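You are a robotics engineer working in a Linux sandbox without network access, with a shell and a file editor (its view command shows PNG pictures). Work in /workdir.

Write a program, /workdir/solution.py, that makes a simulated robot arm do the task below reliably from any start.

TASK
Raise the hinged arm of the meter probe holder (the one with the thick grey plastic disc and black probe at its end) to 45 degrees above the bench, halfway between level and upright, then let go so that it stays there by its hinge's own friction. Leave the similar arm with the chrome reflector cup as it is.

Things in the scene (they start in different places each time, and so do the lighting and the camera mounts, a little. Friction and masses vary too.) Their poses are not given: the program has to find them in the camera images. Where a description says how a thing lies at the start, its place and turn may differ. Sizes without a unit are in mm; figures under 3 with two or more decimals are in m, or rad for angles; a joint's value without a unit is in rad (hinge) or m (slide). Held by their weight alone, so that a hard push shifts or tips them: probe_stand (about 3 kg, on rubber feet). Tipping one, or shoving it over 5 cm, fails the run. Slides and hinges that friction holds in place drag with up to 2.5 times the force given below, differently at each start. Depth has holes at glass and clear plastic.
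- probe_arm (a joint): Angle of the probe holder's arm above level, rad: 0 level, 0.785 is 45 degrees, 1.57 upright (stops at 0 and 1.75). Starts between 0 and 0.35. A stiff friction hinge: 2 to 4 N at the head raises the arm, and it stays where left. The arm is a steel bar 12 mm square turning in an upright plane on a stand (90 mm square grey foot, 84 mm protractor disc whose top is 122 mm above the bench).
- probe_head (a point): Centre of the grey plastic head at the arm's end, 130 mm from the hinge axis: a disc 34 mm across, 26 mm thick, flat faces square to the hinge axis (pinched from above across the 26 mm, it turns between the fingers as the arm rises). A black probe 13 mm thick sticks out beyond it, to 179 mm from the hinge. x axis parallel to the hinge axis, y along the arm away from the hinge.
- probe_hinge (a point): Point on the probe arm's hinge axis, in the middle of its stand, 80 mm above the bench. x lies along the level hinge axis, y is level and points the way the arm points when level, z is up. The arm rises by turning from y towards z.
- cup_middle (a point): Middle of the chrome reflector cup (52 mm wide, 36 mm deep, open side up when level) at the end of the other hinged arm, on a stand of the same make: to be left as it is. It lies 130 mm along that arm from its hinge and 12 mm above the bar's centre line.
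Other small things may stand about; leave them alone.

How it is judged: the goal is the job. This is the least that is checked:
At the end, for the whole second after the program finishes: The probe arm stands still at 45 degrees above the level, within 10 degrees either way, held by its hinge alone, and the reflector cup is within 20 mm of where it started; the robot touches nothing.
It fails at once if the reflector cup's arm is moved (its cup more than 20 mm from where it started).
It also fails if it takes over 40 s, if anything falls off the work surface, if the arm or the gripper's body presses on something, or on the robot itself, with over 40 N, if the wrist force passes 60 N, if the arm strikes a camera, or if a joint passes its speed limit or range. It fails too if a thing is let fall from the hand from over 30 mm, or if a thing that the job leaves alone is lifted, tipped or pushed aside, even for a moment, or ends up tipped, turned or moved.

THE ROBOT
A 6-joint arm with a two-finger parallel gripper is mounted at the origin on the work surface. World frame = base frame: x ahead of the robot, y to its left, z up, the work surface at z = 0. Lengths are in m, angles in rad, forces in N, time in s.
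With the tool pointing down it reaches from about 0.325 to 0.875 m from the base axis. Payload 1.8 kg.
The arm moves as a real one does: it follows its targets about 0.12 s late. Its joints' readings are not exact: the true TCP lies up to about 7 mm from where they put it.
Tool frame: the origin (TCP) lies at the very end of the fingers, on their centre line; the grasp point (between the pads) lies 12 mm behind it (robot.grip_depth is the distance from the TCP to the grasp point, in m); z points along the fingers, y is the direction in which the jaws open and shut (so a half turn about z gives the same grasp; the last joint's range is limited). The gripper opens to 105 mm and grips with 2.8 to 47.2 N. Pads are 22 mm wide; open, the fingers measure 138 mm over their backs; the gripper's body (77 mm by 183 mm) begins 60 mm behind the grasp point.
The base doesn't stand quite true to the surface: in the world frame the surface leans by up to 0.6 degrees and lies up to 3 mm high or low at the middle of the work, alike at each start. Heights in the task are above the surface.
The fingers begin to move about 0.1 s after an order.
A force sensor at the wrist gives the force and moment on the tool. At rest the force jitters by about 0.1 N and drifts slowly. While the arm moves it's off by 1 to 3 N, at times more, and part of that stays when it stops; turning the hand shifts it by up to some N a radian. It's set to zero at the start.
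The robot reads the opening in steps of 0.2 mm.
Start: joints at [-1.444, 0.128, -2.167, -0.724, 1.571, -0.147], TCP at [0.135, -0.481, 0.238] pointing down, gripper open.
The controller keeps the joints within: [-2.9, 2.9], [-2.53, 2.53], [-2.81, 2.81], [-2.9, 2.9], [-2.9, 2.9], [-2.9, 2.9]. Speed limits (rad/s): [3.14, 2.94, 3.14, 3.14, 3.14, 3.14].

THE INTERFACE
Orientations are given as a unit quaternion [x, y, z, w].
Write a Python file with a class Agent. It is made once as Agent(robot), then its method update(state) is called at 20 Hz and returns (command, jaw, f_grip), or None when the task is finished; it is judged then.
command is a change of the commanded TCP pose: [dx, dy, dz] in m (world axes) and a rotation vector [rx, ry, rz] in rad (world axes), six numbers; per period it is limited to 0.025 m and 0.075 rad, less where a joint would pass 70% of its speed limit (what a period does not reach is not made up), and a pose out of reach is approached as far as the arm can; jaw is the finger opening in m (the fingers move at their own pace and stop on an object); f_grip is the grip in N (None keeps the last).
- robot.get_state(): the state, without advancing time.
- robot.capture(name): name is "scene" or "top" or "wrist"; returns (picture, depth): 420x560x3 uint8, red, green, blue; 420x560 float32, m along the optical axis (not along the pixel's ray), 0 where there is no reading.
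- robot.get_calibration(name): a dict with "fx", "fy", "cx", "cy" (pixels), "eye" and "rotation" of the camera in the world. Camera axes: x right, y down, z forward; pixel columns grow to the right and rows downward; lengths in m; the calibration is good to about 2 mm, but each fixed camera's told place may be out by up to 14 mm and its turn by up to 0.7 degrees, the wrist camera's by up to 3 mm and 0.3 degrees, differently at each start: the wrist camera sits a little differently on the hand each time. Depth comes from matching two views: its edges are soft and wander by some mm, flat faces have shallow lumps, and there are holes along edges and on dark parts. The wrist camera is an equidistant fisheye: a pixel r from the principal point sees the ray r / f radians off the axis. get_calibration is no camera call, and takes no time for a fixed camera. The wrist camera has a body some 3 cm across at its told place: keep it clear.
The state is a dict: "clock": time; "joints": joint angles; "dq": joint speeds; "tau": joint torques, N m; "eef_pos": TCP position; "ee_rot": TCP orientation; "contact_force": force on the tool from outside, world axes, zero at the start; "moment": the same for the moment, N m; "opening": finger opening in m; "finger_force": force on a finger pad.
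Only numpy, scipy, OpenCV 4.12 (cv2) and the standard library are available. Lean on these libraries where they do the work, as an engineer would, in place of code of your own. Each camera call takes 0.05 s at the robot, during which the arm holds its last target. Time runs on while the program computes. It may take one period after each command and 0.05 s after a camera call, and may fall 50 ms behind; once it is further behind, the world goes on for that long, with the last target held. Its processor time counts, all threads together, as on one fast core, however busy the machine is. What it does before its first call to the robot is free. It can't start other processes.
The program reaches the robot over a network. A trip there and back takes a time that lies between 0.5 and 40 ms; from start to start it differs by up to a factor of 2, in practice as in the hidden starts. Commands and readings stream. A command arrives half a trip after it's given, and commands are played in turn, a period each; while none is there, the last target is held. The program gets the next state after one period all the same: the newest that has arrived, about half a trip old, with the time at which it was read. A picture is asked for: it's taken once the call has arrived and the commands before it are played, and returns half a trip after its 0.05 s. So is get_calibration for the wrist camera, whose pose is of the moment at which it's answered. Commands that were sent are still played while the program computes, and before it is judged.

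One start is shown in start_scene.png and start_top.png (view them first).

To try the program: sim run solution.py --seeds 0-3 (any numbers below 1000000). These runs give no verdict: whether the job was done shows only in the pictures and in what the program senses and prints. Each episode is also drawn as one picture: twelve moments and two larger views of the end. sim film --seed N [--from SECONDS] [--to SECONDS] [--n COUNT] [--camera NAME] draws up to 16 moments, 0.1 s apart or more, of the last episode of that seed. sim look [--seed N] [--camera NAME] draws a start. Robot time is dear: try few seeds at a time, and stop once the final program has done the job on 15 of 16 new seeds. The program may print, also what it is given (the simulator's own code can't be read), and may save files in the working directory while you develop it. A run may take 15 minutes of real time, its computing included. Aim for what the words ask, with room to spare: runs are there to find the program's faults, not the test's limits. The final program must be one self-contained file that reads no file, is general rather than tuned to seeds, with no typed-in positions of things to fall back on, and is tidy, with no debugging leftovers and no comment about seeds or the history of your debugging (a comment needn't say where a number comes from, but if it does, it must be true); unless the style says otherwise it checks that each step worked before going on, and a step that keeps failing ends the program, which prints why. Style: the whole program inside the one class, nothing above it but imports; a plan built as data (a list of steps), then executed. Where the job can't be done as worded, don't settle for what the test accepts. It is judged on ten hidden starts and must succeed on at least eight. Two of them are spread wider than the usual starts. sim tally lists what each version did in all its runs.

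View /workdir/start_scene.png

View /workdir/start_top.png

```bash
cd /workdir; ls -la; sim --help; sim run --help; sim look --help; sim film --help; python3 -V; nproc
```

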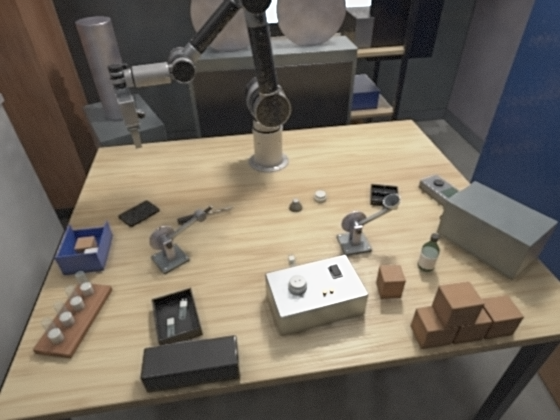

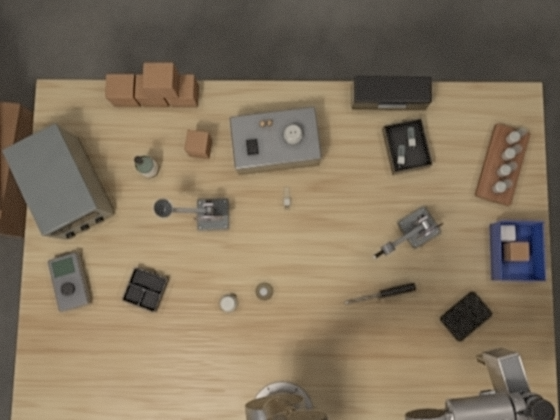

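```text
total 616
drwxr-xr-x  3 agent agent   4096 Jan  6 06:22 .
drwxr-xr-x 23 root  root    4096 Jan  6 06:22 ..
drwxr-xr-x  2 agent agent   4096 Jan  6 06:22 pics
-rw-r--r--  1 agent agent 314884 Jan  1  1970 start_scene.png
-rw-r--r--  1 agent agent 299974 Jan  1  1970 start_top.png
usage: sim [-h] {run,look,film,tally} ...

positional arguments:
  {run,look,film,tally}

options:
  -h, --help            show this help message and exit
usage: sim run [-h] [--seeds SEEDS] [--film] program

positional arguments:
  program

options:
  -h, --help     show this help message and exit
  --seeds SEEDS
  --film
usage: sim look [-h] [--seed SEED] [--camera CAMERA]

options:
  -h, --help       show this help message and exit
  --seed SEED
  --camera CAMERA
usage: sim film [-h] [--seed SEED] [--from START] [--to STOP] [--n N]
                [--camera CAMERA]

options:
  -h, --help       show this help message and exit
  --seed SEED
  --from START
  --to STOP
  --n N
  --camera CAMERA
Python 3.13.15
4
```

```bash
cd /workdir; for s in 1 2 3 4; do sim look --seed $s --camera top; done; sim look --seed 1 --camera wrist; sim look --seed 1; ls pics; sim tally; python3 -c "import matplotlib; print('mpl')"; python3 -c "import cv2,scipy,numpy;print(cv2.__version__,scipy.__version__,numpy.__version__)"
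```

```text
picture: /workdir/pics/look_1.png
picture: /workdir/pics/look_2.png
picture: /workdir/pics/look_3.png
picture: /workdir/pics/look_4.png
picture: /workdir/pics/look_5.png
picture: /workdir/pics/look_6.png
look_1.png
look_2.png
look_3.png
look_4.png
look_5.png
look_6.png
no runs yet
4.12.0 1.16.1 2.3.5
Traceback (most recent call last):
  File "<string>", line 1, in <module>
    import matplotlib; print('mpl')
    ^^^^^^^^^^^^^^^^^
ModuleNotFoundError: No module named 'matplotlib'
```

```bash
cd /workdir; python3 -c "
import cv2,numpy as np
im=[cv2.imread(f'pics/look_{i}.png') for i in range(1,7)]
print([i.shape for i in im])
cv2.imwrite('m.png',np.vstack([np.hstack(im[:3]),np.hstack(im[3:])]))"
```

View /workdir/m.png

```text
[(420, 560, 3), (420, 560, 3), (420, 560, 3), (420, 560, 3), (420, 560, 3), (420, 560, 3)]
```

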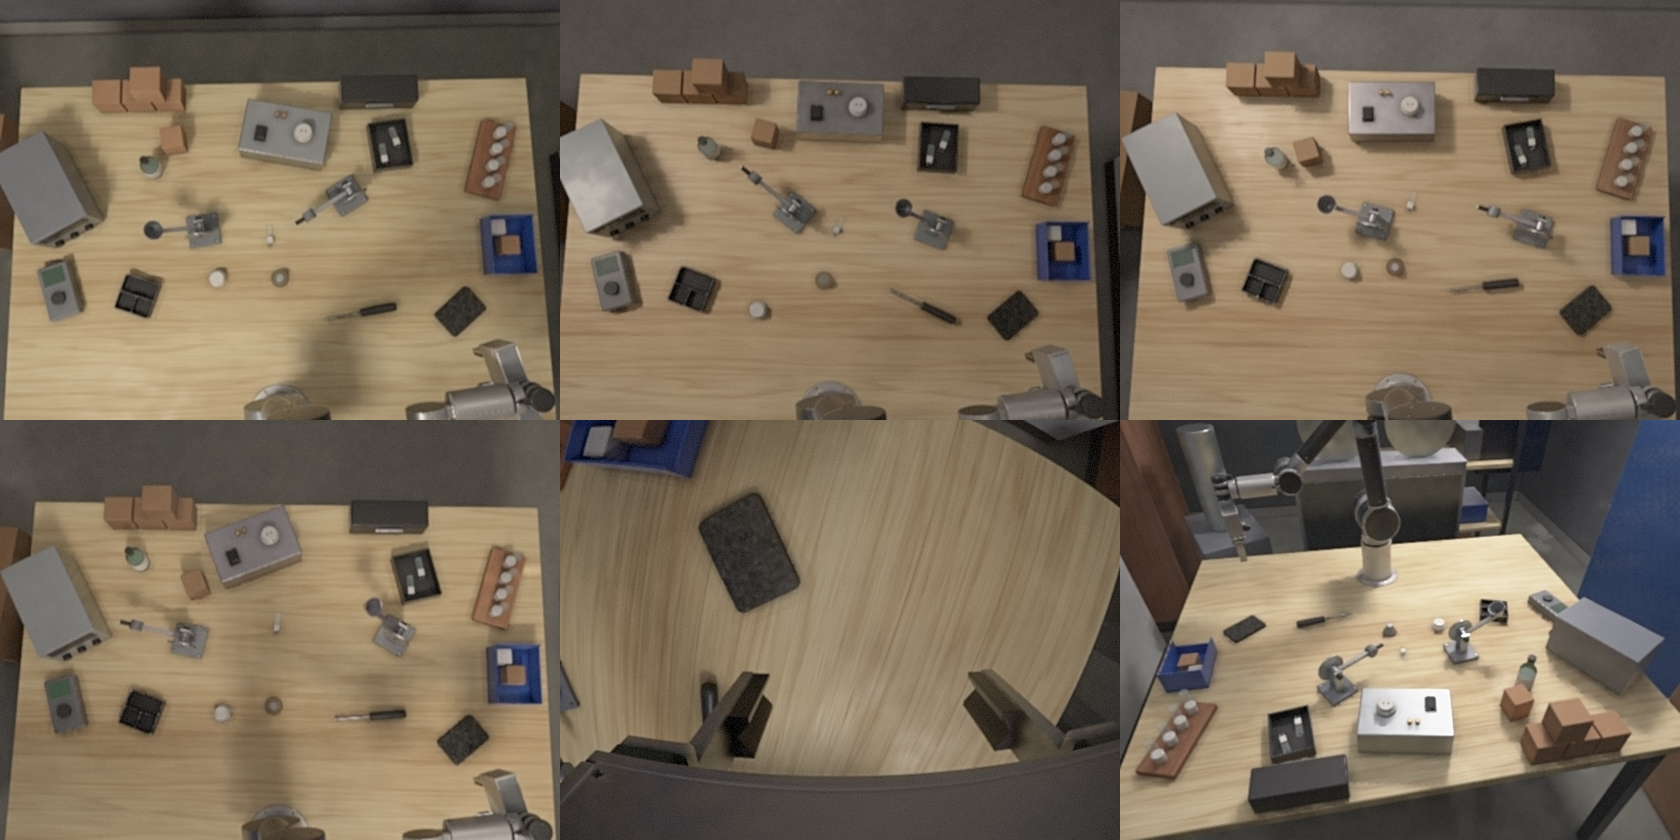

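```bash
cd /workdir; mkdir -p data; cat > cap.py <<'E'
import numpy as np, pickle, glob, time
class Agent:
    def __init__(s, robot): s.r=robot
    def update(s, st):
        d={'state':st}
        for n in ('top','scene','wrist'):
            d[n]=(*s.r.capture(n), s.r.get_calibration(n))
        k=len(glob.glob('/workdir/data/s*.pkl'))
        pickle.dump(d,open(f'/workdir/data/s{k}.pkl','wb'))
        if k==0: print(st, [d[n][2] for n in ('top','scene','wrist')], s.r.grip_depth, dir(s.r))
        return None
E
time sim run cap.py --seeds 0-7; ls data
```

```text
seed 0: ran (1.55 s)
  peaks (forces smoothed over 0.04 s; joint_speed as a share of its limit): {'wrist_N': 0.01, 'joint_speed': 0.0}
seed 1: ran (1.54 s)
  peaks (forces smoothed over 0.04 s; joint_speed as a share of its limit): {'wrist_N': 0.01, 'joint_speed': 0.0}
seed 2: ran (1.58 s)
  peaks (forces smoothed over 0.04 s; joint_speed as a share of its limit): {'wrist_N': 0.01, 'joint_speed': 0.0}
seed 3: ran (1.57 s)
  peaks (forces smoothed over 0.04 s; joint_speed as a share of its limit): {'wrist_N': 0.01, 'joint_speed': 0.0}
  printed:
    {'clock': 0.0, 'joints': array([-1.4436931 ,  0.12881959, -2.16789082, -0.72373938,  1.5708355 ,
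           -0.14670069]), 'dq': array([-0.00060556,  0.00064466,  0.00049507,  0.0011227 , -0.00028758,
           -0.00085813]), 'tau': array([ 1.36863724e-01, -2.57903389e+01,  1.26027730e+01, -3.27702026e+00,
            3.52854459e-03, -1.40858296e-03]), 'eef_pos': array([ 0.13514543, -0.48079972,  0.23757669]), 'ee_rot': array([ 7.96992489e-01, -6.03988237e-01, -7.47319580e-04, -7.90082618e-04]), 'contact_force': array([0., 0., 0.]), 'moment': array([-0.00613896,  0.00096153,  0.00467988]), 'finger_force': 0.0, 'opening': 0.105378} [{'fx': 514.0787588737767, 'fy': 514.0787588737767, 'cx': 283.53401969010724, 'cy': 215.00996614698838, 'eye': array([ 0.38187787, -0.01143991,  1.46745395]), 'rotation': array([ 0.71452685, -0.69789311,  0.03385473, -0.03536178])}, {'fx': 390.23563154752065, 'fy': 390.23563154752065, 'cx': 277.92960101022624, 'cy': 205.71059862316588, 'eye': array([ 1.40989683, -0.14680716,  0.91419925]), 'rotation': array([ 0.69007342,  0.59369904, -0.27404237, -0.31019496])}, {'fx': 325.19226210127806, 'fy': 325.19226210127806, 'cx': 279.49554793243453, 'cy': 211.16790593077738, 'eye': array([ 0.17136859, -0.54820746,  0.3922015 ]), 'rotation': array([-0.13516883,  0.98086356,  0.13879903, -0.01925837])}] 0.0115 ['PlanningError', '__class__', '__delattr__', '__dict__', '__dir__', '__doc__', '__eq__', '__format__', '__ge__', '__getattribute__', '__getstate__', '__gt__', '__hash__', '__init__', '__init_subclass__', '__le__', '__lt__', '__module__', '__ne__', '__new__', '__reduce__', '__reduce_ex__', '__repr__', '__setattr__', '__sizeof__', '__str__', '__subclasshook__', '__weakref__', 'capture', 'get_calibration', 'get_state', 'grip_depth']
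seed 4: ran (1.53 s)
  peaks (forces smoothed over 0.04 s; joint_speed as a share of its limit): {'wrist_N': 0.01, 'joint_speed': 0.0}
seed 5: ran (1.57 s)
  peaks (forces smoothed over 0.04 s; joint_speed as a share of its limit): {'wrist_N': 0.01, 'joint_speed': 0.0}
seed 6: ran (1.53 s)
  peaks (forces smoothed over 0.04 s; joint_speed as a share of its limit): {'wrist_N': 0.01, 'joint_speed': 0.0}
seed 7: ran (1.53 s)
  peaks (forces smoothed over 0.04 s; joint_speed as a share of its limit): {'wrist_N': 0.01, 'joint_speed': 0.0}
8 run
s0.pkl
s1.pkl
s2.pkl
s3.pkl
s4.pkl
s5.pkl
s6.pkl
s7.pkl

real	0m27.108s
user	0m0.052s
sys	0m0.036s
```

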